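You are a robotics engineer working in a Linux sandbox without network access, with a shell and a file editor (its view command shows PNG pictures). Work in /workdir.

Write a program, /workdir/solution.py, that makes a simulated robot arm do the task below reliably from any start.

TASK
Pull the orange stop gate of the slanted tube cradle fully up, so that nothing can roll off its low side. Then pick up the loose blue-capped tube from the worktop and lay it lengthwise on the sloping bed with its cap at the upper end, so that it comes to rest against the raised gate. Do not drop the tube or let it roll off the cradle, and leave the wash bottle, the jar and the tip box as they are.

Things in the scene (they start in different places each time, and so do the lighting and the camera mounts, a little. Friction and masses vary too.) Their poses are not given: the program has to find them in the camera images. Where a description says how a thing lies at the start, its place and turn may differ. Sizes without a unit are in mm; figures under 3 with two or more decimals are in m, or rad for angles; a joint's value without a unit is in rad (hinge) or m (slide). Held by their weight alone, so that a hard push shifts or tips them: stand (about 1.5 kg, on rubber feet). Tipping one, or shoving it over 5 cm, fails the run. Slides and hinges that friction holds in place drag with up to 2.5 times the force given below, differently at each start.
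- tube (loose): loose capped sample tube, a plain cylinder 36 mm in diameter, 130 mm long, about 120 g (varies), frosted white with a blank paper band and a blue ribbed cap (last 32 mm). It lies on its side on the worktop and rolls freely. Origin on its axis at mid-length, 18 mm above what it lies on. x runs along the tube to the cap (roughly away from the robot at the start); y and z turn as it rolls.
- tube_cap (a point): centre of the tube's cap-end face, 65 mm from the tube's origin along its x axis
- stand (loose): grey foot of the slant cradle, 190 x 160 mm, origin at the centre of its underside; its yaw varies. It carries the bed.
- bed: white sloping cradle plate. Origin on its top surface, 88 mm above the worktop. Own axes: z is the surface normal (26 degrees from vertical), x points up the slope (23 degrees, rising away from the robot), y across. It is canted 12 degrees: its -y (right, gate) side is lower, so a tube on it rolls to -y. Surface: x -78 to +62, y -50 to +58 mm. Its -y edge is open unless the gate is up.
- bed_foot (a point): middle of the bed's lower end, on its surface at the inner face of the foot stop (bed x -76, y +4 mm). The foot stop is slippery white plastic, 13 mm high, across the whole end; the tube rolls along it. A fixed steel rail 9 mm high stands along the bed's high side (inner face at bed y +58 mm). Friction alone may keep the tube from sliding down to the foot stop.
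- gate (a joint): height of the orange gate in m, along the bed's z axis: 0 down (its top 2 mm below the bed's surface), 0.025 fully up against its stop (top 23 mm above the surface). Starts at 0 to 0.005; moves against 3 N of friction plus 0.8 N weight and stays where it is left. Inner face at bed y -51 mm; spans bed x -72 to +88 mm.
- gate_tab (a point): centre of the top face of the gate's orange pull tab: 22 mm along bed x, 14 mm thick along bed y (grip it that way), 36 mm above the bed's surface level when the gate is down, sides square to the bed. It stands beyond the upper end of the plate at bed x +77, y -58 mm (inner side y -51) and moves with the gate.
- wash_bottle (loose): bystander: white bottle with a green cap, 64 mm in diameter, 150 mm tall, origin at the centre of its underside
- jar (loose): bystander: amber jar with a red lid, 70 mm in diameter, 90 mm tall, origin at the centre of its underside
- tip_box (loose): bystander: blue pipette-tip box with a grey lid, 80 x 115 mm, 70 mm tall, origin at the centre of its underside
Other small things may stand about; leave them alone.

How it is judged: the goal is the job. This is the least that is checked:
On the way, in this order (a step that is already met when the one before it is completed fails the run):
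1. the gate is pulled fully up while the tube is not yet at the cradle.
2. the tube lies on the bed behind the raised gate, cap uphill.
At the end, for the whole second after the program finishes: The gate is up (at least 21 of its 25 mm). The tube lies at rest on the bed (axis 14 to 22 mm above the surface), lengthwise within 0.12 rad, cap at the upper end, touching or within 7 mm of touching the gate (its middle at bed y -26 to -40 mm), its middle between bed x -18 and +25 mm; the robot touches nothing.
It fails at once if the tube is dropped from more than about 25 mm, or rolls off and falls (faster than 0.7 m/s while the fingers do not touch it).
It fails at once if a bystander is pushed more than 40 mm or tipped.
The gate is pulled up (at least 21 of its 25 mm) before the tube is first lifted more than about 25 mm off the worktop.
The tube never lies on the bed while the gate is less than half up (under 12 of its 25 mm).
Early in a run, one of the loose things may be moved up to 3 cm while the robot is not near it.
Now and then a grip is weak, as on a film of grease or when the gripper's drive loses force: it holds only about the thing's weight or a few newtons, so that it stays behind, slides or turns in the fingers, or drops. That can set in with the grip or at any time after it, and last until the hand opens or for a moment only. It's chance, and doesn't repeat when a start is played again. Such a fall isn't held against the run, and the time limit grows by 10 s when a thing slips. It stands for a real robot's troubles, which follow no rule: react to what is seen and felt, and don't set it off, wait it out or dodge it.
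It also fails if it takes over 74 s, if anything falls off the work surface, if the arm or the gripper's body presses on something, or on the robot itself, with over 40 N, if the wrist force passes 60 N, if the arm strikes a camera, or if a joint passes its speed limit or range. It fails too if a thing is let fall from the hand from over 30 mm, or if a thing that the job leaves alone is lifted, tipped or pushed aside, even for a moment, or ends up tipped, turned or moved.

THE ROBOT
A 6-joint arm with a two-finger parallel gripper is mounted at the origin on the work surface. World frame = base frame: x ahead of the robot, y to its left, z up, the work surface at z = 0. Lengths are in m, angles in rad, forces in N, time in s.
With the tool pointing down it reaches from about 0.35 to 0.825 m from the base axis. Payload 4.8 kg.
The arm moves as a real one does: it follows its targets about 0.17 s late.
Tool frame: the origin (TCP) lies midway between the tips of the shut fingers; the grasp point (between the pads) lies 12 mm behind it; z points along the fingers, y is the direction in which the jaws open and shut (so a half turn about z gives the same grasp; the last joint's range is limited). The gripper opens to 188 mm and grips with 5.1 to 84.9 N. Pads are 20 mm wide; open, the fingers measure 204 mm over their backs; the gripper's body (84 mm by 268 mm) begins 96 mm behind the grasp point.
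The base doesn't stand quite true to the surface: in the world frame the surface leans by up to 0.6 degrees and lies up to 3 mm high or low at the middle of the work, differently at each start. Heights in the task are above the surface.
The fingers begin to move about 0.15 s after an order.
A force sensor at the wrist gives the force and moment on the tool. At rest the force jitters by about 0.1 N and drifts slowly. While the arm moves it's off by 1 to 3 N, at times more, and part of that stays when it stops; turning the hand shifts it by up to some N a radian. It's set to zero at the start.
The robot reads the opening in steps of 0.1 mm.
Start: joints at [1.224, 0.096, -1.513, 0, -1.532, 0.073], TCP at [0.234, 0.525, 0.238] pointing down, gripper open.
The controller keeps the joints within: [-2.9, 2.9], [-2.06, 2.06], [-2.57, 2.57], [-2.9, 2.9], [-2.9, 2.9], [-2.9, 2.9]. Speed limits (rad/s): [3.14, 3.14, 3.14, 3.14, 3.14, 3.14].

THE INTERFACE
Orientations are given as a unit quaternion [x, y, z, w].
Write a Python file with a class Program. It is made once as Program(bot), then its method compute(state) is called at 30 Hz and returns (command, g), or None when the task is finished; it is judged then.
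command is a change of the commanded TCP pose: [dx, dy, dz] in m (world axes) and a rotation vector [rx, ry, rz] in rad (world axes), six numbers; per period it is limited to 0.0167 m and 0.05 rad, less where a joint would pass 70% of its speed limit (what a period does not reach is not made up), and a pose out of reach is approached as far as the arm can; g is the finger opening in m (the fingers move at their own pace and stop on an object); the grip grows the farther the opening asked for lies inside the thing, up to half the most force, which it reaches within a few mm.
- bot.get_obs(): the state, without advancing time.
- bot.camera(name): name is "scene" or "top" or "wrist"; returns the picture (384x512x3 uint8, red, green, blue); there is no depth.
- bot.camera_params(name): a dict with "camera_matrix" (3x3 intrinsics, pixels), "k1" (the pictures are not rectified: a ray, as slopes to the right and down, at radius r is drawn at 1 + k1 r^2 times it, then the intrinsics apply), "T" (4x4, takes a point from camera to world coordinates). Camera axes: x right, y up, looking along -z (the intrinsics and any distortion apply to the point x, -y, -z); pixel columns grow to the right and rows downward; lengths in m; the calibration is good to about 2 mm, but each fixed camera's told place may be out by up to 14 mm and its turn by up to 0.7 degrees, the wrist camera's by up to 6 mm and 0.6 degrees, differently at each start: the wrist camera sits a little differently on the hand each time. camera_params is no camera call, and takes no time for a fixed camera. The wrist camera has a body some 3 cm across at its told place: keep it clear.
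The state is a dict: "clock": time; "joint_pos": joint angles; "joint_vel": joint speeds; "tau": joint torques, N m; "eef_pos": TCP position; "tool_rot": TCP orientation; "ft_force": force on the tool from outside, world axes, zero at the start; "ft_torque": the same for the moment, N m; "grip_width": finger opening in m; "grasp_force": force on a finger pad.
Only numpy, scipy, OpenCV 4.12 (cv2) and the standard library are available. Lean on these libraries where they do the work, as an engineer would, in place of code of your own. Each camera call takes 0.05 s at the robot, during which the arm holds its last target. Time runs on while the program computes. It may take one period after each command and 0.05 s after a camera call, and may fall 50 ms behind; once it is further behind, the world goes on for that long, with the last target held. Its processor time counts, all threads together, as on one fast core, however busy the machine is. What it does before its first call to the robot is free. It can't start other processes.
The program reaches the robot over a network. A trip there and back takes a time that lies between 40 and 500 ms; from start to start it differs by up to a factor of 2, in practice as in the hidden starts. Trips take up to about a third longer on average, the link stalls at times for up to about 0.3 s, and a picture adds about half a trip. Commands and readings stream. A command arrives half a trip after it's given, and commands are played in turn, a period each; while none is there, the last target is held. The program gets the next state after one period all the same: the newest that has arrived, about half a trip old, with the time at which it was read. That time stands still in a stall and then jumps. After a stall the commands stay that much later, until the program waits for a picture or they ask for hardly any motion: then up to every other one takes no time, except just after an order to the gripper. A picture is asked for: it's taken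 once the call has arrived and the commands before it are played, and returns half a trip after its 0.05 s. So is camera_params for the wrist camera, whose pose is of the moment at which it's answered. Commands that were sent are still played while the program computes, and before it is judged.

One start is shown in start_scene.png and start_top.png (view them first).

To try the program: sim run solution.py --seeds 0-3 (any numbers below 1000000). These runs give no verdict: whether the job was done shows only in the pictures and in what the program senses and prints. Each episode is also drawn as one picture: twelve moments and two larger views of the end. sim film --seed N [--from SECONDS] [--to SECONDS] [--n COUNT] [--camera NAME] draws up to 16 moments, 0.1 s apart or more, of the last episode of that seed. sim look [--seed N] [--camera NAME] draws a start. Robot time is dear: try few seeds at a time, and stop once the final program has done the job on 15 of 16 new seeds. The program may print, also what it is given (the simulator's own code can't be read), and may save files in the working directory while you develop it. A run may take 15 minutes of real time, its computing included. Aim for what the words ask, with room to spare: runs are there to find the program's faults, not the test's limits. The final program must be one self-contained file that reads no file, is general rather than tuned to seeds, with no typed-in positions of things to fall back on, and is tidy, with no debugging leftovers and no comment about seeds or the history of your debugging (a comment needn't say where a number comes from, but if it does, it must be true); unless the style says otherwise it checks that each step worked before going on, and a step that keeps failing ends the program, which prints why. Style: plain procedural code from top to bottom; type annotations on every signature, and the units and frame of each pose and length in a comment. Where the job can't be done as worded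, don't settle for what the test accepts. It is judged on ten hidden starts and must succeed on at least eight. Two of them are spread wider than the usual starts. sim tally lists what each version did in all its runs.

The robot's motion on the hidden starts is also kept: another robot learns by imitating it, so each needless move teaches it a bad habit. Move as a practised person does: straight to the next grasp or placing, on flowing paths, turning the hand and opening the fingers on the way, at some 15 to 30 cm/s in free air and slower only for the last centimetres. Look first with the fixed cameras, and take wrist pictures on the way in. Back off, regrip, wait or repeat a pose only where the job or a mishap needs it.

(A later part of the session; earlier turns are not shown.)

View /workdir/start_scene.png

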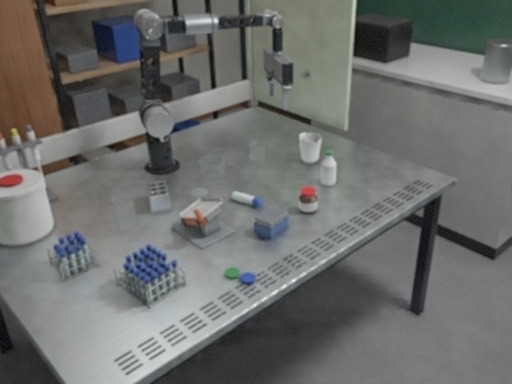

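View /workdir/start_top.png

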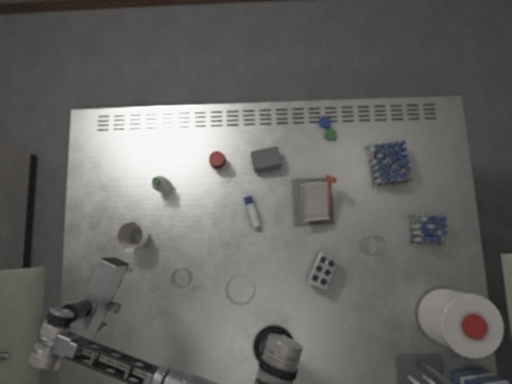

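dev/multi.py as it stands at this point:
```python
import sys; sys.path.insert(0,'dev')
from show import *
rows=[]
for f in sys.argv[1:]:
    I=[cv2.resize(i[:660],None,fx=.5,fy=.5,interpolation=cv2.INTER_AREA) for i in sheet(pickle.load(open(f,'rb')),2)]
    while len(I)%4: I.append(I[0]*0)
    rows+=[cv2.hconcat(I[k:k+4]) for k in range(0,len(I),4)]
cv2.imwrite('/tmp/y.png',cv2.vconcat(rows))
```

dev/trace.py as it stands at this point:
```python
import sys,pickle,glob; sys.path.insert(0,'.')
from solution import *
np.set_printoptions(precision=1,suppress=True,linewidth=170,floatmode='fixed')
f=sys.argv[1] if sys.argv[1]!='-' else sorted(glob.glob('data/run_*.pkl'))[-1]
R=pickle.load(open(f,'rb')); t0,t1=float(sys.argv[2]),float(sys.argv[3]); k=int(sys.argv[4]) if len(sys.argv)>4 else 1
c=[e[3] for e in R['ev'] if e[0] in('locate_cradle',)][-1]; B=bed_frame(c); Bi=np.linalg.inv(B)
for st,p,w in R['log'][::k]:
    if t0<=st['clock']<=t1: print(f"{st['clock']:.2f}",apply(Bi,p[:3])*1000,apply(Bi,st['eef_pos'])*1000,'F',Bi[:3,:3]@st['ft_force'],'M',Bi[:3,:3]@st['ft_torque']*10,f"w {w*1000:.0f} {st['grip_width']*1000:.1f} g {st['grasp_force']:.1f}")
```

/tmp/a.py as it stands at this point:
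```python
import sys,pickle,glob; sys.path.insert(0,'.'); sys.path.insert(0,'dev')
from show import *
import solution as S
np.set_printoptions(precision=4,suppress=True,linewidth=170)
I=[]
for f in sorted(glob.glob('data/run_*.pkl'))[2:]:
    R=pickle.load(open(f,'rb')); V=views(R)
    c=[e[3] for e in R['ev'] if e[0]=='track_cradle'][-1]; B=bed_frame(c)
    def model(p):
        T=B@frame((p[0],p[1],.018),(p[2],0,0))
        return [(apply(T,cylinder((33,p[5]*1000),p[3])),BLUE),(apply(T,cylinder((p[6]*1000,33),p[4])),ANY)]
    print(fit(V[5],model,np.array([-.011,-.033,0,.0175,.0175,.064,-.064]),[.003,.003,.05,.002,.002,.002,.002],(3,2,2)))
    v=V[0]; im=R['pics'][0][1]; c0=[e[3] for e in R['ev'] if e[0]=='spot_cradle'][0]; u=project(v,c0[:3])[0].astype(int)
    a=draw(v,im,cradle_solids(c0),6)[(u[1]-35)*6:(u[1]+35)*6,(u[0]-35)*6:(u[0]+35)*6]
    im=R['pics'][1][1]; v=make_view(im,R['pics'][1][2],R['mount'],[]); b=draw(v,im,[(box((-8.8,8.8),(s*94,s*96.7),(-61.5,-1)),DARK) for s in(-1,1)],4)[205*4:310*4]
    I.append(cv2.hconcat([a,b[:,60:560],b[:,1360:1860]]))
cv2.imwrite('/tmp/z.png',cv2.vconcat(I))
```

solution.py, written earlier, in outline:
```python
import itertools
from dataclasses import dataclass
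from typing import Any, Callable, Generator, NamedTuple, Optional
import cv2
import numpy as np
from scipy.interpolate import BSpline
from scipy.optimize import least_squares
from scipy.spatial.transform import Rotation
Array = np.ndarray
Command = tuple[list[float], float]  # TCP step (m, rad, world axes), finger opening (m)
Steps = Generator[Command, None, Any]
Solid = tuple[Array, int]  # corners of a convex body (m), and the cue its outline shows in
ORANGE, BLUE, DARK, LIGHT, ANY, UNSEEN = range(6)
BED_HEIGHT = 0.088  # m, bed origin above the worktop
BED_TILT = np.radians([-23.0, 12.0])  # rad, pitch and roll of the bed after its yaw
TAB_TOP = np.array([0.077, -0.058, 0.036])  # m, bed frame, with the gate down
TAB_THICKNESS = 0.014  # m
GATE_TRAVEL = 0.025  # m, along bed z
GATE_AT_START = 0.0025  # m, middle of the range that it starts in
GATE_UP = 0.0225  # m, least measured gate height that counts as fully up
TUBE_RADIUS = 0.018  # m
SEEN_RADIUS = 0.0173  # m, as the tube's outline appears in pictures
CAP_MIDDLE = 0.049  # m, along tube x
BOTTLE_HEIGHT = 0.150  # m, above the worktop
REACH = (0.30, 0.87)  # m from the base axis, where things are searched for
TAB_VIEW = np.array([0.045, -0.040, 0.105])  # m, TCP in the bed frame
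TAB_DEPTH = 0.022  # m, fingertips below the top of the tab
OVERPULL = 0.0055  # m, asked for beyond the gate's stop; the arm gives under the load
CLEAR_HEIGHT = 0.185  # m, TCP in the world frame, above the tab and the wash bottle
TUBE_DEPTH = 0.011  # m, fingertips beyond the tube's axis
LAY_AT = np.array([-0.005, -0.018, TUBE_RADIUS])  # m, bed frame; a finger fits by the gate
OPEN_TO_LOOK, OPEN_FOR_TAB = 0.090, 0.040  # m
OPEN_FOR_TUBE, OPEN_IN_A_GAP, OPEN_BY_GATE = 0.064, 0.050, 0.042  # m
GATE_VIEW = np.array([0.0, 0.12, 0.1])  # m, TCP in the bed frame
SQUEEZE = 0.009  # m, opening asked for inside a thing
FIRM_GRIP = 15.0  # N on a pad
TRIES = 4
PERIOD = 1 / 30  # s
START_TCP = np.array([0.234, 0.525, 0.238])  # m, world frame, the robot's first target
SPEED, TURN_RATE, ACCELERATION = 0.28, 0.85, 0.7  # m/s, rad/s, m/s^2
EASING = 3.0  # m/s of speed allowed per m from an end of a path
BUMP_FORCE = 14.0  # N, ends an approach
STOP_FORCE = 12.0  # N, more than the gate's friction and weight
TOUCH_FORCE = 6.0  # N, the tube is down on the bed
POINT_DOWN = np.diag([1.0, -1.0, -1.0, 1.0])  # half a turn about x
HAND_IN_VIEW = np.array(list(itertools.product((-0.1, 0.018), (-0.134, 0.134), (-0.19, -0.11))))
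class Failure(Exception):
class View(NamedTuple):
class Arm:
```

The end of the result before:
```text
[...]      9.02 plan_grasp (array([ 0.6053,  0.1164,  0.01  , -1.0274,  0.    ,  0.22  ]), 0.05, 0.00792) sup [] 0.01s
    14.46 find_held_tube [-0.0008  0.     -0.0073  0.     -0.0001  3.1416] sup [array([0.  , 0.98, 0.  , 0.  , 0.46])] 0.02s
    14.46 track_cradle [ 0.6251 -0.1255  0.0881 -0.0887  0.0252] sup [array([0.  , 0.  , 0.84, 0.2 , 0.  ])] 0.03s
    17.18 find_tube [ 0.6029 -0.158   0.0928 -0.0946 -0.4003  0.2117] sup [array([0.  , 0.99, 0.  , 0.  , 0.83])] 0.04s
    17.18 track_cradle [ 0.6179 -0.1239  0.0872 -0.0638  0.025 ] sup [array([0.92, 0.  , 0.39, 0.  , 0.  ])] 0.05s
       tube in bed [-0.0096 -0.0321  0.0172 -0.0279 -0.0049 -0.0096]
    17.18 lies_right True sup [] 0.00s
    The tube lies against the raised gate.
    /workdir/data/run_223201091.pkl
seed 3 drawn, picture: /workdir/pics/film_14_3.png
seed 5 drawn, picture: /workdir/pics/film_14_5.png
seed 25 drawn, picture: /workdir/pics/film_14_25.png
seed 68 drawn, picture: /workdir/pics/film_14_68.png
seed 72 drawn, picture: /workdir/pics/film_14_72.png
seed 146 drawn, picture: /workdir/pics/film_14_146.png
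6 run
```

```bash
cd /workdir; F="data/run_223176884.pkl data/run_223176961.pkl data/run_223178042.pkl data/run_223178524.pkl data/run_223200825.pkl data/run_223201091.pkl"; python3 - <<'E'
t=open('dev/summ.py').read()
t=t.replace("    c=[e[3]","    Fa=np.linalg.norm([s['ft_force'] for s,_,_ in L],axis=1); print('  Fmax',Fa.max().round(1),L[Fa.argmax()][0]['clock'])\n    c=[e[3]",1)
open('dev/summ.py','w').write(t)
E
python3 dev/summ.py $F; python3 dev/multi.py $F
```

View /tmp/y.png

```text
data/run_223176884.pkl start [234.3 523.6 232.1] t0 0.03 0.56
  jv 0 -0.99 14.0583
  Fmax 13.2 7.1083
  at grip [ 78.1 -57.3  16.9] F [-0.0 -0.1 -0.2]
  z  [ 0.0  0.1  0.2  1.9  5.9 10.1 14.4 18.1 21.0 23.9 25.3 26.1 26.1 26.0 26.3]
  Fz [-0.1  0.8  6.5  7.7  7.5  7.2  6.7  7.4  7.1  6.9  7.2  9.1  9.9  9.8 10.1]
  tube grip F [-0.2 -0.5 -2.1  0.4 -1.5 -1.8 -0.6 -0.2 -0.8] err [0.4 0.5 0.7]
  lay x [-0.6 -1.8 -2.9 -3.3 -3.2 -2.8 -2.3 -3.0 -4.2 -4.2 -4.1 -4.4 -5.4 -6.7 -6.5 -6.9 -7.7]
  lay y [-16.6 -17.9 -18.6 -18.6 -18.5 -19.4 -19.3 -18.4 -17.2 -17.0 -17.0 -16.5 -14.7 -14.4 -15.4 -16.2 -16.8]
  lay z [37.6 29.9 22.7 17.3 13.5 11.9 10.0  8.5  7.0  6.9  6.9  7.0  9.7 14.6 23.2 35.1 48.8]
  lay Fz [-2.2 -2.1 -1.5 -2.4  1.8  6.2  4.6 -1.4 -1.3 -1.4 -1.5 -1.8 -1.8 -3.0 -1.4 -1.5 -1.7]
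  lay Fy [-1.5 -1.0 -1.5 -1.3 -0.2 -1.7 -1.5 -0.5 -0.8 -0.9 -0.9 -1.8 -1.2 -1.0 -0.2 -0.7 -0.3]
data/run_223176961.pkl start [233.3 527.0 235.3] t0 0.04 0.83
  jv 5 -1.25 21.9917
  Fmax 35.4 13.175
  at grip [ 78.5 -56.9  17.2] F [ 0.6 -0.9 -0.2]
  z  [ 0.0 -0.0  0.1  1.2  4.3  9.2 13.2 16.7 19.5 21.5 23.6 24.7 25.7 26.0 26.2]
  Fz [0.2 0.3 4.1 9.6 9.3 7.9 7.7 7.0 7.4 7.5 7.7 7.4 7.6 7.8 8.4]
  tube grip F [ 0.3 -1.2  0.6 -0.5 -1.1 -0.7 -0.2  5.2 35.0] err [ 0.3 -0.4 26.3]
  lay x [-3.2 -3.8 -3.9 -4.0 -4.1 -4.1 -3.3 -2.5 -2.8 -2.8 -2.6 -2.5 -3.7 -3.1 -2.8 -3.0 -3.7]
  lay y [ -9.2 -12.4 -14.8 -17.1 -18.7 -18.8 -19.2 -21.2 -21.2 -20.1 -18.9 -18.6 -16.9 -14.7 -13.0 -11.6 -11.2]
  lay z [41.3 31.8 24.8 18.5 14.3 10.8  9.7  9.5  8.6  8.2  7.9  7.8  9.7 15.0 22.3 31.0 44.2]
  lay Fz [-1.0 -1.9 -2.2 -1.9 -1.3 -1.4  7.1  1.0  0.1 -0.3  0.1  0.2 -1.4 -0.3  0.0 -1.3 -0.3]
  lay Fy [-1.3 -1.1 -0.8 -0.3 -1.4 -1.1  0.6 -0.8 -0.6 -1.2 -1.2 -1.1 -0.2 -0.6 -0.1 -0.2 -0.4]
data/run_223178042.pkl start [232.6 527.1 235.4] t0 0.04 0.46
  jv 5 -1.6 14.325
  Fmax 23.6 16.6083
  at grip [ 77.8 -58.0  17.2] F [0.0 0.4 0.1]
  z  [ 0.0  0.0  0.2  2.2  5.1  9.2 13.3 16.7 19.8 22.0 23.8 25.0 26.0 26.2]
  Fz [-0.1  0.4  7.0  8.3  7.8  8.3  7.3  7.6  7.9  7.6  7.1  7.5  8.4 10.1]
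  tube grip F [-0.4  0.4  0.3 -0.4  0.3 -0.1 -0.1 -0.1  1.2] err [ 0.7 -0.1  0.7]
  lay x [-1.6 -3.1 -3.7 -4.0 -4.1 -4.0 -3.9 -3.1 -3.6 -3.6 -3.7 -4.1 -5.5 -6.7 -7.1 -5.9 -5.1]
  lay y [-17.4 -18.7 -18.7 -18.3 -17.9 -17.8 -17.8 -18.0 -17.3 -17.3 -17.3 -17.0 -15.7 -15.0 -15.6 -16.3 -16.8]
  lay z [39.2 29.6 21.8 15.6 11.6  9.1  8.9  8.2  6.4  6.2  6.2  6.4  8.5 12.6 21.4 32.4 46.1]
  lay Fz [-0.6 -1.2 -1.1 -1.0 -1.0  5.5 20.9  0.1  0.9  0.8  0.5  0.2 -0.4 -0.4 -0.7 -1.0 -0.4]
  lay Fy [-0.8  0.2 -0.4 -0.2  0.1  0.9  2.0  0.2 -0.0  0.2 -0.1 -1.0  0.6  1.0  0.3  1.3  0.5]
data/run_223178524.pkl start [234.5 526.3 235.3] t0 0.04 0.45
  jv 5 -2.02 13.2333
  Fmax 14.9 15.3667
  at grip [ 77.8 -58.1  17.5] F [-0.8  1.5  2.5]
  z  [ 0.0  0.0  0.0  0.0  0.1  0.4  2.8  6.6 10.3 14.7 18.5 21.3 22.2 23.3 25.1 26.2]
  Fz [-2.6 -2.6 -2.6 -2.5 -0.3  7.7  7.0  7.4  7.0  7.0  7.0  9.3 11.6 12.1 11.8 11.7]
  tube grip F [ 0.2  0.3 -0.4 -0.1  0.2 -0.5 -0.3  0.5  1.2] err [0.7 0.2 0.8]
  lay x [-3.3 -2.2 -0.3 -1.0 -1.7 -2.1 -2.0 -1.5 -1.9 -2.1 -2.2 -2.2 -4.0 -5.3 -4.9 -4.0 -3.4]
  lay y [-15.6 -19.3 -20.4 -19.9 -19.2 -18.7 -18.8 -19.0 -18.1 -18.0 -18.0 -17.9 -16.1 -15.3 -16.1 -16.9 -17.5]
  lay z [40.0 32.5 26.3 20.3 14.8 11.4 10.5 10.0  8.2  8.0  8.0  8.0  9.6 13.6 22.3 33.2 45.5]
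  lay Fz [-1.1 -1.7 -0.6 -1.2 -1.9 -1.4 11.6  0.3 -0.5 -0.1 -0.1 -0.3 -1.3 -0.9 -1.3 -1.3  0.1]
  lay Fy [-0.6 -0.5 -1.4 -0.6 -0.3 -0.7  1.2 -0.4  0.2 -0.5 -0.4 -1.0 -0.3  0.3  0.2 -0.0  0.1]
data/run_223200825.pkl start [233.3 526.9 235.3] t0 0.03 0.39
  jv 5 -0.94 15.3667
  Fmax 12.8 7.0917
  at grip [ 78.0 -57.8  17.3] F [-0.1  0.7  1.2]
  z  [-0.0 -0.0  0.2  2.8  6.8 10.8 14.1 17.2 20.2 22.4 23.2 24.1 24.5 24.5]
  Fz [-1.3 -1.2  5.3  5.0  4.0  4.7  4.8  4.9  3.7  7.0  9.1 10.3 11.1 11.4]
  tube grip F [-0.2 -0.2  0.6  0.0  0.4  1.4 -0.2  0.7  1.6] err [0.3 0.8 0.7]
  lay x [-4.8 -5.2 -4.9 -4.1 -5.2 -5.7 -6.0 -6.1 -5.8 -5.6 -5.6 -5.7 -6.9 -7.8 -9.2 -9.6 -8.2]
  lay y [-12.7 -18.2 -21.9 -21.5 -20.2 -19.2 -18.3 -17.8 -17.8 -17.6 -17.5 -17.5 -16.1 -15.3 -15.6 -16.0 -16.8]
  lay z [38.3 31.3 26.5 20.8 15.6 12.2  9.8  8.9  8.9  8.8  8.8  8.8 10.1 14.2 21.3 30.8 44.2]
  lay Fz [-1.8 -1.7 -0.8 -0.4 -1.1 -1.2 -1.4 -0.9  0.2  0.0  0.0 -0.3 -0.0  0.1 -0.9  0.0  0.0]
  lay Fy [-0.9 -0.8 -2.0 -0.9 -0.6 -0.2  0.2  0.2 -0.6 -0.2 -0.3 -0.6  0.3  0.2  0.2  0.5  0.4]
data/run_223201091.pkl start [233.0 526.5 238.1] t0 0.03 0.37
  jv 5 -1.69 13.7333
  Fmax 26.4 15.775
  at grip [ 78.9 -57.9  17.8] F [-0.1  0.7  0.7]
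  z  [ 0.0 -0.0  0.2  2.0  5.8 10.1 14.4 17.2 19.9 22.0 23.0 23.8 23.9 24.1]
  Fz [-0.6 -1.0  5.5  6.9  5.2  5.4  6.4  5.8  5.9  7.3  8.6  8.5 11.0 10.8]
  tube grip F [ 0.4  0.4  0.4  0.4  0.3  0.3 -0.2  0.4  2.2] err [0.8 0.1 1.0]
  lay x [ 2.0  2.0  1.8  2.2  2.7  3.2  4.2  5.5  6.4  5.7  5.9  5.3  3.3  2.9  2.5  1.5 -0.4]
  lay y [-13.4 -17.0 -19.9 -21.0 -20.9 -20.6 -20.6 -20.6 -20.3 -20.2 -20.0 -19.9 -17.6 -16.7 -17.1 -17.5 -17.8]
  lay z [45.6 36.2 28.1 21.7 16.5 14.0 13.4 12.7  9.9  9.2  9.2  9.1 11.5 17.3 25.5 35.9 48.6]
  lay Fz [-0.9 -0.5 -1.2 -1.1 -1.6 15.2 23.3  7.7  1.2 -0.4  0.2 -0.0 -0.9 -0.7  0.1 -0.2 -0.2]
  lay Fy [-0.9 -0.3 -0.1 -0.5  0.6  0.9  2.8  1.8  0.6 -0.2 -0.6 -1.3  0.5  0.0 -0.3 -0.1  0.3]
```

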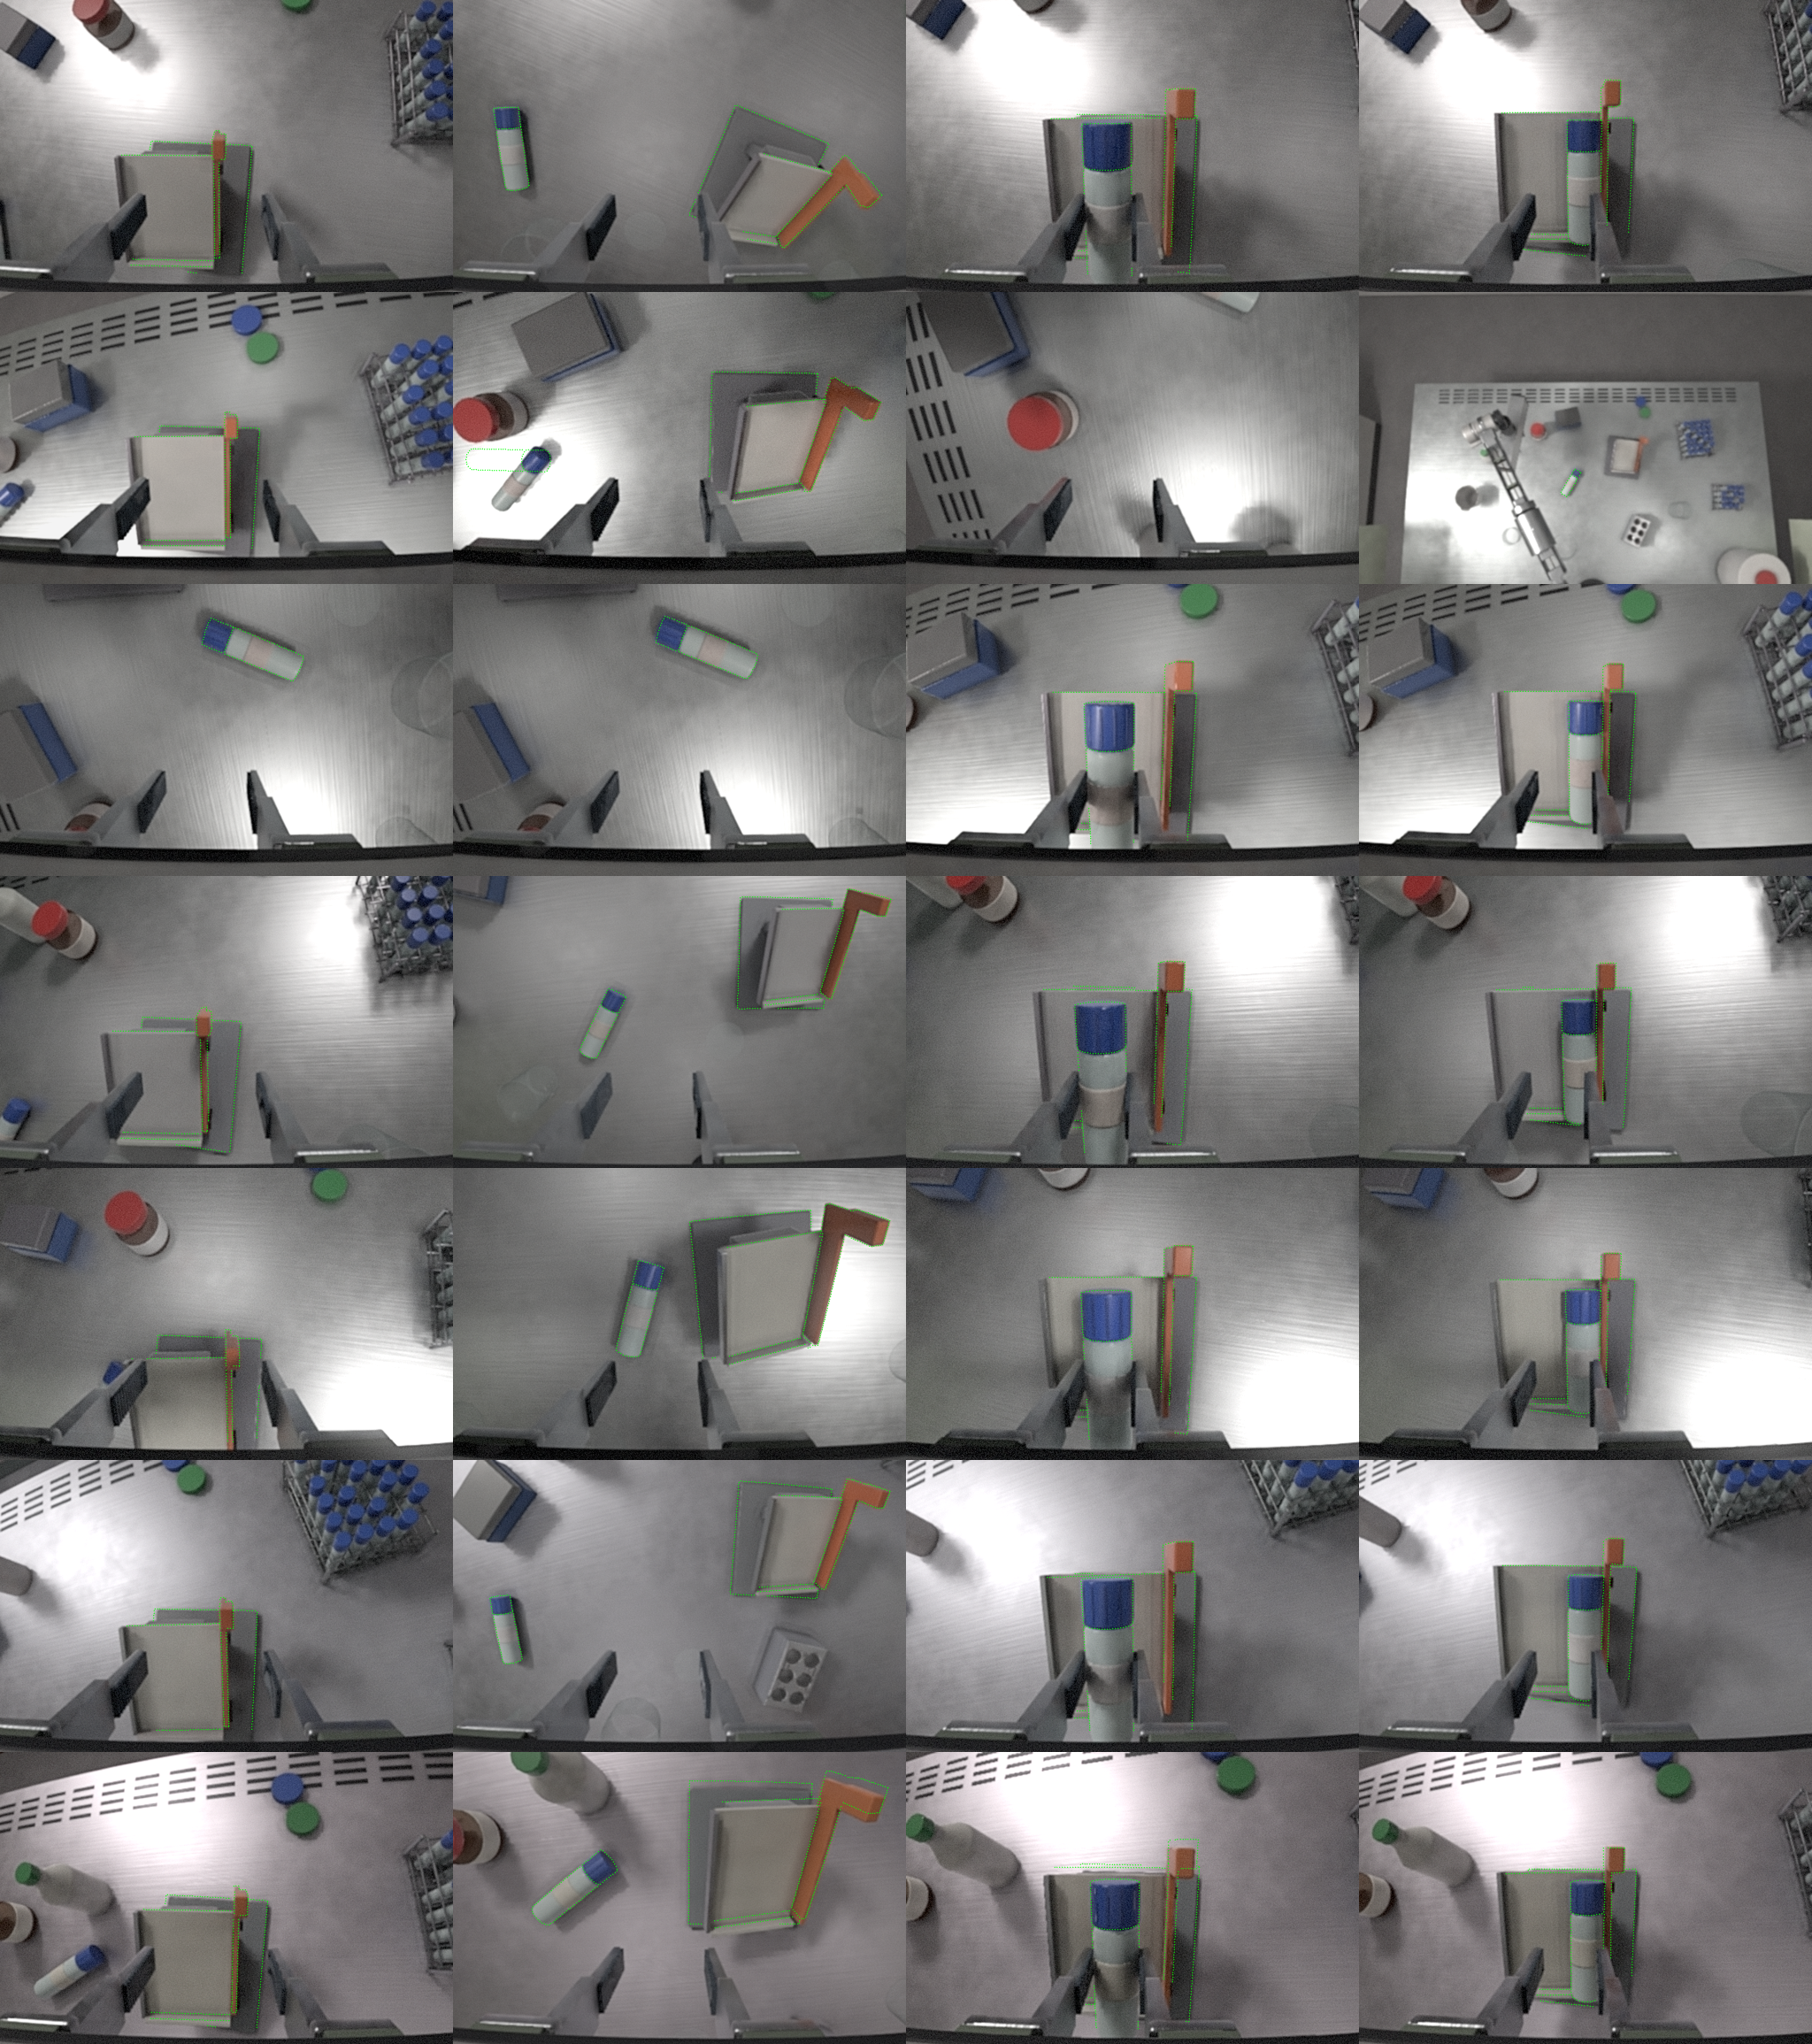

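```bash
cd /workdir; python3 dev/trace.py data/run_223201091.pkl 5.6 7.5 2; echo;  python3 dev/trace.py data/run_223200825.pkl 6.3 7.8 2; echo; python3 dev/trace.py data/run_223176961.pkl 6.8 8.2 2
```

```text
5.62 [ 77.0 -58.0  16.5] [ 78.8 -57.9  18.1] F [0.4 0.3 0.2] M [-2.5  5.1  0.0] w 5 39.1 g 0.0
5.69 [ 77.0 -58.0  16.5] [ 78.9 -57.9  17.8] F [0.5 0.3 0.3] M [-2.5  5.1 -0.1] w 5 28.5 g 0.0
5.76 [ 77.0 -58.0  16.5] [ 78.8 -57.9  17.7] F [ 1.2 -1.3  0.3] M [ 2.2  5.8 -0.1] w 5 14.0 g 6.2
5.82 [ 77.0 -58.0  16.9] [ 78.9 -57.8  17.7] F [0.4 0.7 0.8] M [-4.7  5.4 -0.2] w 5 13.8 g 42.4
5.89 [ 77.0 -58.0  18.5] [ 78.9 -57.8  17.7] F [0.5 1.0 1.0] M [-4.4  5.6 -0.2] w 5 13.8 g 42.4
5.95 [ 77.0 -58.0  21.5] [ 78.9 -57.8  17.7] F [0.3 0.9 0.8] M [-4.7  5.7 -0.3] w 5 13.8 g 42.4
6.02 [ 77.0 -58.0  25.5] [ 78.9 -57.8  17.7] F [0.3 1.0 0.7] M [-4.8  5.7 -0.2] w 5 13.8 g 42.4
6.09 [ 77.0 -58.0  29.5] [ 78.9 -57.8  17.7] F [0.6 1.2 1.1] M [-4.5  5.6 -0.2] w 5 13.8 g 42.4
6.16 [ 77.0 -58.0  33.1] [ 78.8 -57.8  17.7] F [ 3.0  0.0 -0.6] M [-7.0  0.4 -0.3] w 5 13.8 g 42.4
6.22 [ 77.0 -58.0  36.1] [ 78.8 -57.7  18.1] F [ 2.1 -1.4 -6.3] M [-10.5   1.8  -0.5] w 5 13.8 g 42.4
6.29 [ 77.0 -58.0  38.5] [ 78.8 -57.7  21.8] F [ 1.9 -1.7 -5.6] M [-11.7   1.1  -0.0] w 5 13.8 g 42.4
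6.35 [ 77.0 -58.0  40.5] [ 78.7 -57.5  25.8] F [ 2.5 -1.9 -5.3] M [-12.6   0.5  -0.3] w 5 13.8 g 42.5
6.42 [ 77.0 -58.0  42.2] [ 77.8 -57.3  30.3] F [ 1.9 -0.8 -5.5] M [-11.3   0.9  -0.5] w 5 13.8 g 42.5
6.48 [ 77.0 -58.0  43.5] [ 77.5 -57.2  33.4] F [ 2.3 -1.4 -5.6] M [-10.6  -0.3  -0.4] w 5 13.8 g 42.5
6.54 [ 77.0 -58.0  44.2] [ 77.4 -57.1  36.0] F [ 2.6 -1.2 -6.0] M [-9.9 -1.3 -0.3] w 5 13.8 g 42.5
6.62 [ 77.0 -58.0  44.5] [ 77.0 -57.1  38.9] F [ 2.6 -0.6 -5.3] M [-9.1 -1.4 -0.3] w 5 13.8 g 42.5
6.69 [ 77.0 -58.0  44.5] [ 75.6 -57.1  40.2] F [ 0.8 -0.8 -8.0] M [-11.6   1.8   0.1] w 5 13.8 g 42.5
6.76 [ 77.0 -58.0  44.5] [ 73.3 -56.7  41.2] F [-0.1 -2.1 -9.0] M [-12.8   2.1   0.1] w 64 13.8 g 42.6
6.83 [ 77.0 -58.0  44.5] [ 70.9 -56.1  41.4] F [-6.2 -1.5 -5.5] M [-10.2  11.1   2.5] w 64 13.8 g 42.5
6.89 [ 77.0 -58.0  44.5] [ 71.0 -56.3  41.7] F [ -4.0  -1.5 -10.7] M [-11.2  10.5   3.3] w 64 13.8 g 42.5
6.95 [ 77.0 -58.0  44.5] [ 71.0 -56.5  41.9] F [ -4.7  -2.3 -10.9] M [-12.5  11.5   3.6] w 64 13.8 g 42.5
7.02 [ 77.0 -58.0  44.5] [ 73.0 -56.7  43.3] F [-0.6  0.8 -1.6] M [-2.0  5.8 -0.6] w 64 17.8 g 0.0
7.09 [ 77.0 -58.0  44.9] [ 78.3 -57.6  46.9] F [1.9 0.4 1.2] M [-2.3  3.7 -0.0] w 64 32.4 g 0.0
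7.16 [ 77.0 -58.0  46.8] [ 78.5 -57.7  47.1] F [-0.2  0.6 -0.1] M [-2.7  5.4  0.0] w 64 47.8 g 0.0
7.22 [ 77.0 -58.0  51.5] [ 78.6 -57.7  47.1] F [-0.1  0.5 -0.1] M [-2.4  5.2  0.0] w 64 59.8 g 0.0
7.29 [ 77.0 -58.0  59.1] [ 78.8 -57.8  47.1] F [-0.1  0.3  0.2] M [-2.6  5.2 -0.1] w 64 62.9 g 0.0
7.34 [ 77.0 -58.0  67.6] [ 78.7 -57.8  47.1] F [ 0.3  0.7 -0.8] M [-2.4  4.9 -0.0] w 64 63.6 g 0.0
7.42 [ 77.0 -58.0  74.7] [ 79.0 -58.2  49.7] F [ 0.9 -0.2 -1.0] M [-3.1  4.7  0.0] w 64 64.0 g 0.0
7.49 [ 76.8 -57.6  79.2] [ 78.0 -57.8  54.1] F [-0.1  0.2 -0.8] M [-2.6  5.2 -0.1] w 64 64.0 g 0.0

6.32 [ 77.0 -58.0  31.4] [ 78.0 -57.7  17.1] F [0.3 0.6 1.7] M [-4.7  4.7 -0.0] w 5 13.8 g 42.4
6.39 [ 77.0 -58.0  34.7] [ 78.0 -57.6  17.4] F [ 1.1 -1.2 -4.8] M [-9.3  2.4 -0.1] w 5 13.8 g 42.4
6.46 [ 77.0 -58.0  37.4] [ 77.9 -57.6  20.0] F [ 1.6 -2.1 -4.5] M [-10.3   3.3  -0.0] w 5 13.8 g 42.4
6.53 [ 77.0 -58.0  39.6] [ 77.9 -57.6  23.9] F [ 2.8 -2.6 -3.5] M [-11.0  -0.5   0.2] w 5 13.8 g 42.4
6.59 [ 77.0 -58.0  41.4] [ 77.6 -57.5  28.0] F [ 4.4 -2.6 -4.2] M [-10.9  -3.1   0.1] w 5 13.8 g 42.5
6.66 [ 77.0 -58.0  42.8] [ 76.5 -57.3  31.2] F [ 2.4 -1.6 -4.3] M [-10.6  -2.0  -0.1] w 5 13.8 g 42.5
6.72 [ 77.0 -58.0  43.9] [ 76.1 -57.1  34.4] F [ 2.5 -1.4 -4.4] M [-10.0  -1.0  -0.3] w 5 13.8 g 42.5
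6.79 [ 77.0 -58.0  44.4] [ 76.1 -57.1  37.3] F [ 1.4 -0.7 -3.3] M [-9.4  0.1 -0.4] w 5 13.8 g 42.5
6.86 [ 77.0 -58.0  44.5] [ 76.0 -57.0  39.6] F [ 1.0 -0.3 -6.5] M [-9.3  2.6 -0.3] w 5 13.8 g 42.5
6.92 [ 77.0 -58.0  44.5] [ 75.0 -56.9  40.4] F [-0.3 -1.6 -8.6] M [-11.5   3.2   0.0] w 5 13.8 g 42.5
6.99 [ 77.0 -58.0  44.5] [ 73.5 -56.2  41.2] F [-0.5 -2.1 -9.8] M [-12.2   3.2   0.2] w 64 13.8 g 42.5
7.06 [ 77.0 -58.0  44.5] [ 71.4 -55.4  41.6] F [ -5.4  -1.9 -10.6] M [-11.8  11.1   2.3] w 64 13.8 g 42.5
7.12 [ 77.0 -58.0  44.5] [ 71.3 -55.7  41.7] F [ -5.3  -1.8 -11.0] M [-11.8  12.7   3.3] w 64 13.8 g 42.5
7.19 [ 77.0 -58.0  44.5] [ 71.9 -55.8  42.3] F [-5.0 -0.7 -7.4] M [-7.0 10.6  0.1] w 64 14.8 g 1.3
7.26 [ 77.0 -58.0  44.6] [ 77.3 -57.3  46.5] F [ 1.5 -0.0  2.5] M [-2.1  3.4  0.0] w 64 25.3 g 0.0
7.33 [ 77.0 -58.0  45.6] [ 79.3 -58.1  47.9] F [ 0.4 -0.3  0.7] M [-2.8  4.7 -0.0] w 64 40.0 g 0.0
7.39 [ 77.0 -58.0  48.8] [ 79.3 -58.2  47.8] F [-0.2 -0.1 -0.3] M [-2.5  5.3  0.0] w 64 55.4 g 0.0
7.46 [ 77.0 -58.0  55.0] [ 79.7 -58.4  47.9] F [ 0.4 -0.0  0.2] M [-2.7  4.9  0.0] w 64 61.9 g 0.0
7.53 [ 77.0 -58.0  63.4] [ 79.6 -58.3  47.8] F [ 0.3  0.0 -0.1] M [-2.6  5.1  0.2] w 64 63.4 g 0.0
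7.59 [ 77.0 -58.0  71.5] [ 79.9 -58.7  49.1] F [ 1.1  0.1 -0.8] M [-3.0  4.5  0.0] w 64 63.9 g 0.0
7.66 [ 77.0 -57.9  77.2] [ 79.0 -58.3  52.2] F [ 0.8 -0.1 -0.3] M [-2.7  5.3  0.0] w 64 64.0 g 0.0
7.72 [ 76.6 -56.8  81.0] [ 77.6 -57.6  57.3] F [ 0.3  0.6 -1.5] M [-2.6  5.7  0.1] w 64 64.0 g 0.0
7.72 [ 75.4 -53.3  84.4] [ 77.6 -57.6  57.3] F [ 0.3  0.6 -1.5] M [-2.6  5.7  0.1] w 64 64.0 g 0.0

6.84 [ 77.0 -58.0  34.7] [ 78.5 -57.4  17.2] F [ 3.0 -2.1 -4.3] M [-4.6 -0.3  0.5] w 5 13.8 g 42.4
6.90 [ 77.0 -58.0  37.4] [ 76.6 -57.0  18.3] F [-0.0 -3.4 -9.8] M [-12.3   2.5   0.1] w 5 13.8 g 42.5
6.97 [ 77.0 -58.0  39.6] [ 74.7 -56.2  21.4] F [-3.6 -2.1 -9.4] M [-9.7  7.9  0.2] w 5 13.8 g 42.5
7.04 [ 77.0 -58.0  41.4] [ 74.9 -56.1  26.3] F [-3.1 -1.1 -8.1] M [-7.0  9.4  0.1] w 5 13.8 g 42.4
7.11 [ 77.0 -58.0  42.8] [ 75.0 -56.2  30.3] F [-4.4 -1.1 -7.8] M [-5.8 10.5  0.2] w 5 13.8 g 42.4
7.17 [ 77.0 -58.0  43.9] [ 75.2 -56.3  33.8] F [-4.6 -0.5 -7.2] M [-4.7 11.2  0.5] w 5 13.8 g 42.4
7.24 [ 77.0 -58.0  44.4] [ 75.3 -56.4  36.6] F [-4.1 -0.4 -7.6] M [-3.5 11.9  0.7] w 5 13.8 g 42.4
7.30 [ 77.0 -58.0  44.5] [ 75.3 -56.6  38.6] F [-4.3 -0.4 -7.6] M [-3.3 12.1  0.8] w 5 13.8 g 42.4
7.38 [ 77.0 -58.0  44.5] [ 75.4 -56.9  40.7] F [-3.7 -0.3 -7.9] M [-3.0 11.9  0.7] w 5 13.8 g 42.4
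7.43 [ 77.0 -58.0  44.5] [ 75.4 -57.0  41.8] F [-3.7 -0.3 -7.5] M [-2.5 11.9  0.7] w 64 13.8 g 42.4
7.51 [ 77.0 -58.0  44.5] [ 75.5 -57.2  42.8] F [-3.7  0.1 -7.7] M [-2.3 11.7  0.6] w 64 13.8 g 42.4
7.58 [ 77.0 -58.0  44.5] [ 75.5 -57.3  43.1] F [-3.7 -0.0 -7.9] M [-2.2 11.5  0.6] w 64 13.8 g 42.4
7.64 [ 77.0 -58.0  44.5] [ 75.5 -57.5  43.3] F [-3.5 -0.3 -8.5] M [-3.0 11.1  0.6] w 64 13.8 g 42.4
7.69 [ 77.0 -58.0  44.5] [ 77.0 -58.0  44.5] F [-1.1 -0.9 -0.6] M [-3.3  5.9  0.2] w 64 17.7 g 0.0
7.78 [ 77.0 -58.0  44.9] [ 80.5 -58.3  47.6] F [ 1.1 -0.1  1.0] M [-2.8  4.4  0.0] w 64 34.2 g 0.0
7.84 [ 77.0 -58.0  46.8] [ 80.2 -58.3  47.4] F [-0.3 -0.6 -0.6] M [-3.0  5.5 -0.1] w 64 49.8 g 0.0
7.90 [ 77.0 -58.0  51.5] [ 80.4 -58.3  47.6] F [ 0.7 -0.1  0.0] M [-2.8  4.9  0.2] w 64 59.7 g 0.0
7.97 [ 77.0 -58.0  59.1] [ 80.3 -58.3  47.4] F [ 0.2 -0.2 -0.5] M [-2.9  5.3  0.1] w 64 62.9 g 0.0
8.04 [ 77.0 -58.0  67.6] [ 80.3 -58.3  47.6] F [1.0 0.2 0.1] M [-2.8  4.5  0.1] w 64 63.8 g 0.0
8.10 [ 77.0 -58.0  74.7] [ 79.1 -58.2  48.3] F [-0.4 -0.1 -1.2] M [-2.6  5.6  0.1] w 64 64.0 g 0.0
8.10 [ 76.9 -57.6  79.2] [ 79.1 -58.2  48.3] F [-0.4 -0.1 -1.2] M [-2.6  5.6  0.1] w 64 64.0 g 0.0
```

```bash
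cd /workdir; cat > /tmp/a.py <<'E'
import sys,pickle,glob; sys.path.insert(0,'.')
from solution import *
np.set_printoptions(precision=2,suppress=True,linewidth=200,floatmode='fixed')
L=pickle.load(open('data/run_223178524.pkl','rb'))['log']
for i,(s,p,w) in enumerate(L):
    if 12.0<s['clock']<13.8 and i%2: print(round(s['clock'],2),p,(p-L[i-1][1])*30,s['joint_pos'],s['joint_vel'])
E
python3 /tmp/a.py
```

```text
12.06 [ 0.46  0.03  0.06 -0.28 -0.02 -0.09] [ 0.01  0.02  0.23  0.15 -0.16  0.12] [ 0.23  0.00 -2.07 -0.11 -1.12  0.57] [-0.00  0.00  0.00 -0.01 -0.03 -0.00]
12.12 [ 0.46  0.04  0.08 -0.26 -0.03 -0.08] [ 0.01  0.03  0.26  0.22 -0.22  0.18] [ 0.23  0.00 -2.07 -0.11 -1.13  0.57] [-0.00 -0.06 -0.01  0.00 -0.18  0.00]
12.19 [ 0.46  0.04  0.10 -0.25 -0.05 -0.07] [ 0.01  0.03  0.26  0.27 -0.27  0.21] [ 0.23 -0.01 -2.07 -0.11 -1.14  0.57] [-0.00 -0.15  0.06 -0.00 -0.19 -0.03]
12.26 [ 0.46  0.04  0.11 -0.23 -0.07 -0.05] [ 0.01  0.02  0.23  0.28 -0.28  0.22] [ 0.23 -0.02 -2.06 -0.11 -1.16  0.57] [ 0.00 -0.21  0.10 -0.00 -0.22 -0.05]
12.32 [ 0.46  0.04  0.13 -0.21 -0.09 -0.04] [ 0.00 -0.00  0.19  0.28 -0.29  0.23] [ 0.23 -0.03 -2.06 -0.11 -1.17  0.56] [ 0.00 -0.28  0.10  0.04 -0.25 -0.08]
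12.38 [ 0.46  0.04  0.14 -0.19 -0.11 -0.02] [-0.00 -0.03  0.16  0.29 -0.31  0.25] [ 0.23 -0.05 -2.05 -0.10 -1.19  0.56] [ 0.01 -0.35  0.08  0.03 -0.27 -0.12]
12.47 [ 0.46  0.03  0.15 -0.17 -0.13 -0.00] [-0.01 -0.07  0.14  0.32 -0.35  0.28] [ 0.23 -0.09 -2.05 -0.10 -1.21  0.54] [ 0.01 -0.45  0.06  0.04 -0.27 -0.20]
12.53 [ 0.46  0.03  0.16 -0.14 -0.16  0.02] [-0.02 -0.11  0.12  0.35 -0.39  0.31] [ 0.23 -0.11 -2.04 -0.10 -1.22  0.53] [ 0.02 -0.50  0.04  0.06 -0.24 -0.25]
12.59 [ 0.46  0.02  0.16 -0.12 -0.19  0.04] [-0.03 -0.15  0.09  0.39 -0.44  0.35] [ 0.23 -0.15 -2.04 -0.09 -1.24  0.51] [-0.00 -0.52  0.02  0.07 -0.19 -0.31]
12.66 [ 0.46  0.01  0.17 -0.09 -0.22  0.06] [-0.04 -0.19  0.07  0.42 -0.49  0.39] [ 0.23 -0.18 -2.04 -0.09 -1.25  0.49] [-0.01 -0.52 -0.00  0.11 -0.14 -0.37]
12.73 [ 0.45 -0.01  0.17 -0.06 -0.25  0.09] [-0.04 -0.24  0.03  0.45 -0.53  0.42] [ 0.23 -0.22 -2.04 -0.08 -1.26  0.46] [-0.04 -0.54 -0.02  0.12 -0.15 -0.47]
12.8 [ 0.45 -0.03  0.17 -0.03 -0.29  0.12] [-0.04 -0.26  0.01  0.44 -0.51  0.41] [ 0.22 -0.26 -2.05 -0.07 -1.26  0.42] [-0.24 -0.55 -0.13  0.14  0.01 -0.60]
12.87 [ 0.45 -0.04  0.17 -0.01 -0.32  0.14] [-0.02 -0.26 -0.02  0.40 -0.44  0.35] [ 0.20 -0.30 -2.06 -0.05 -1.26  0.38] [-0.34 -0.59 -0.21  0.26  0.07 -0.77]
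12.93 [ 0.45 -0.06  0.17  0.02 -0.34  0.16] [-0.00 -0.26 -0.04  0.36 -0.37  0.29] [ 0.17 -0.34 -2.07 -0.03 -1.26  0.32] [-0.51 -0.63 -0.27  0.35  0.15 -0.99]
13.0 [ 0.45 -0.08  0.16  0.04 -0.36  0.18] [ 0.01 -0.26 -0.06  0.31 -0.29  0.23] [ 0.13 -0.38 -2.09 -0.01 -1.25  0.24] [-0.71 -0.64 -0.32  0.50  0.19 -1.28]
13.07 [ 0.45 -0.10  0.16  0.06 -0.38  0.19] [ 0.03 -0.24 -0.07  0.25 -0.21  0.16] [ 0.08 -0.42 -2.12  0.03 -1.23  0.15] [-0.94 -0.60 -0.33  0.66  0.20 -1.58]
13.12 [ 0.45 -0.11  0.15  0.07 -0.39  0.20] [ 0.03 -0.20 -0.07  0.19 -0.13  0.10] [ 0.03 -0.45 -2.13  0.07 -1.22  0.06] [-1.09 -0.51 -0.31  0.78  0.18 -1.79]
13.2 [ 0.46 -0.12  0.15  0.08 -0.40  0.20] [ 0.03 -0.16 -0.07  0.13 -0.07  0.06] [-0.07 -0.48 -2.15  0.14 -1.21 -0.10] [-1.23 -0.26 -0.20  0.88  0.12 -1.99]
13.27 [ 0.46 -0.13  0.15  0.09 -0.40  0.21] [ 0.03 -0.13 -0.06  0.10 -0.04  0.03] [-0.15 -0.49 -2.16  0.20 -1.20 -0.23] [-1.24 -0.02 -0.09  0.88  0.06 -1.93]
13.32 [ 0.46 -0.14  0.14  0.09 -0.40  0.21] [ 0.03 -0.10 -0.05  0.07 -0.02  0.02] [-0.23 -0.49 -2.17  0.25 -1.20 -0.34] [-1.20  0.11  0.02  0.81 -0.01 -1.85]
13.38 [ 0.46 -0.14  0.14  0.10 -0.40  0.21] [ 0.02 -0.08 -0.04  0.05 -0.01  0.01] [-0.29 -0.48 -2.16  0.29 -1.20 -0.44] [-1.12  0.31  0.01  0.72 -0.00 -1.66]
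13.46 [ 0.46 -0.15  0.14  0.10 -0.40  0.21] [ 0.02 -0.05 -0.03  0.03 -0.00  0.00] [-0.37 -0.45 -2.16  0.34 -1.20 -0.55] [-0.83  0.43  0.15  0.17  0.02 -1.12]
13.53 [ 0.46 -0.15  0.14  0.10 -0.40  0.21] [ 0.01 -0.02 -0.01  0.01 -0.00  0.00] [-0.43 -0.42 -2.15  0.37 -1.20 -0.64] [-0.63  0.44  0.18  0.42 -0.00 -1.05]
13.6 [ 0.46 -0.15  0.14  0.10 -0.40  0.21] [ 0.00 -0.01 -0.00  0.00 -0.00  0.00] [-0.46 -0.39 -2.14  0.39 -1.20 -0.70] [-0.48  0.42  0.17  0.27  0.02 -0.76]
13.67 [ 0.46 -0.15  0.14  0.10 -0.40  0.21] [0.00 0.00 0.00 0.00 0.00 0.00] [-0.49 -0.36 -2.12  0.41 -1.20 -0.75] [-0.35  0.36  0.16  0.19  0.03 -0.56]
13.73 [ 0.46 -0.15  0.14  0.10 -0.40  0.21] [0.00 0.00 0.00 0.00 0.00 0.00] [-0.51 -0.34 -2.11  0.42 -1.19 -0.78] [-0.25  0.30  0.14  0.12  0.03 -0.41]
```

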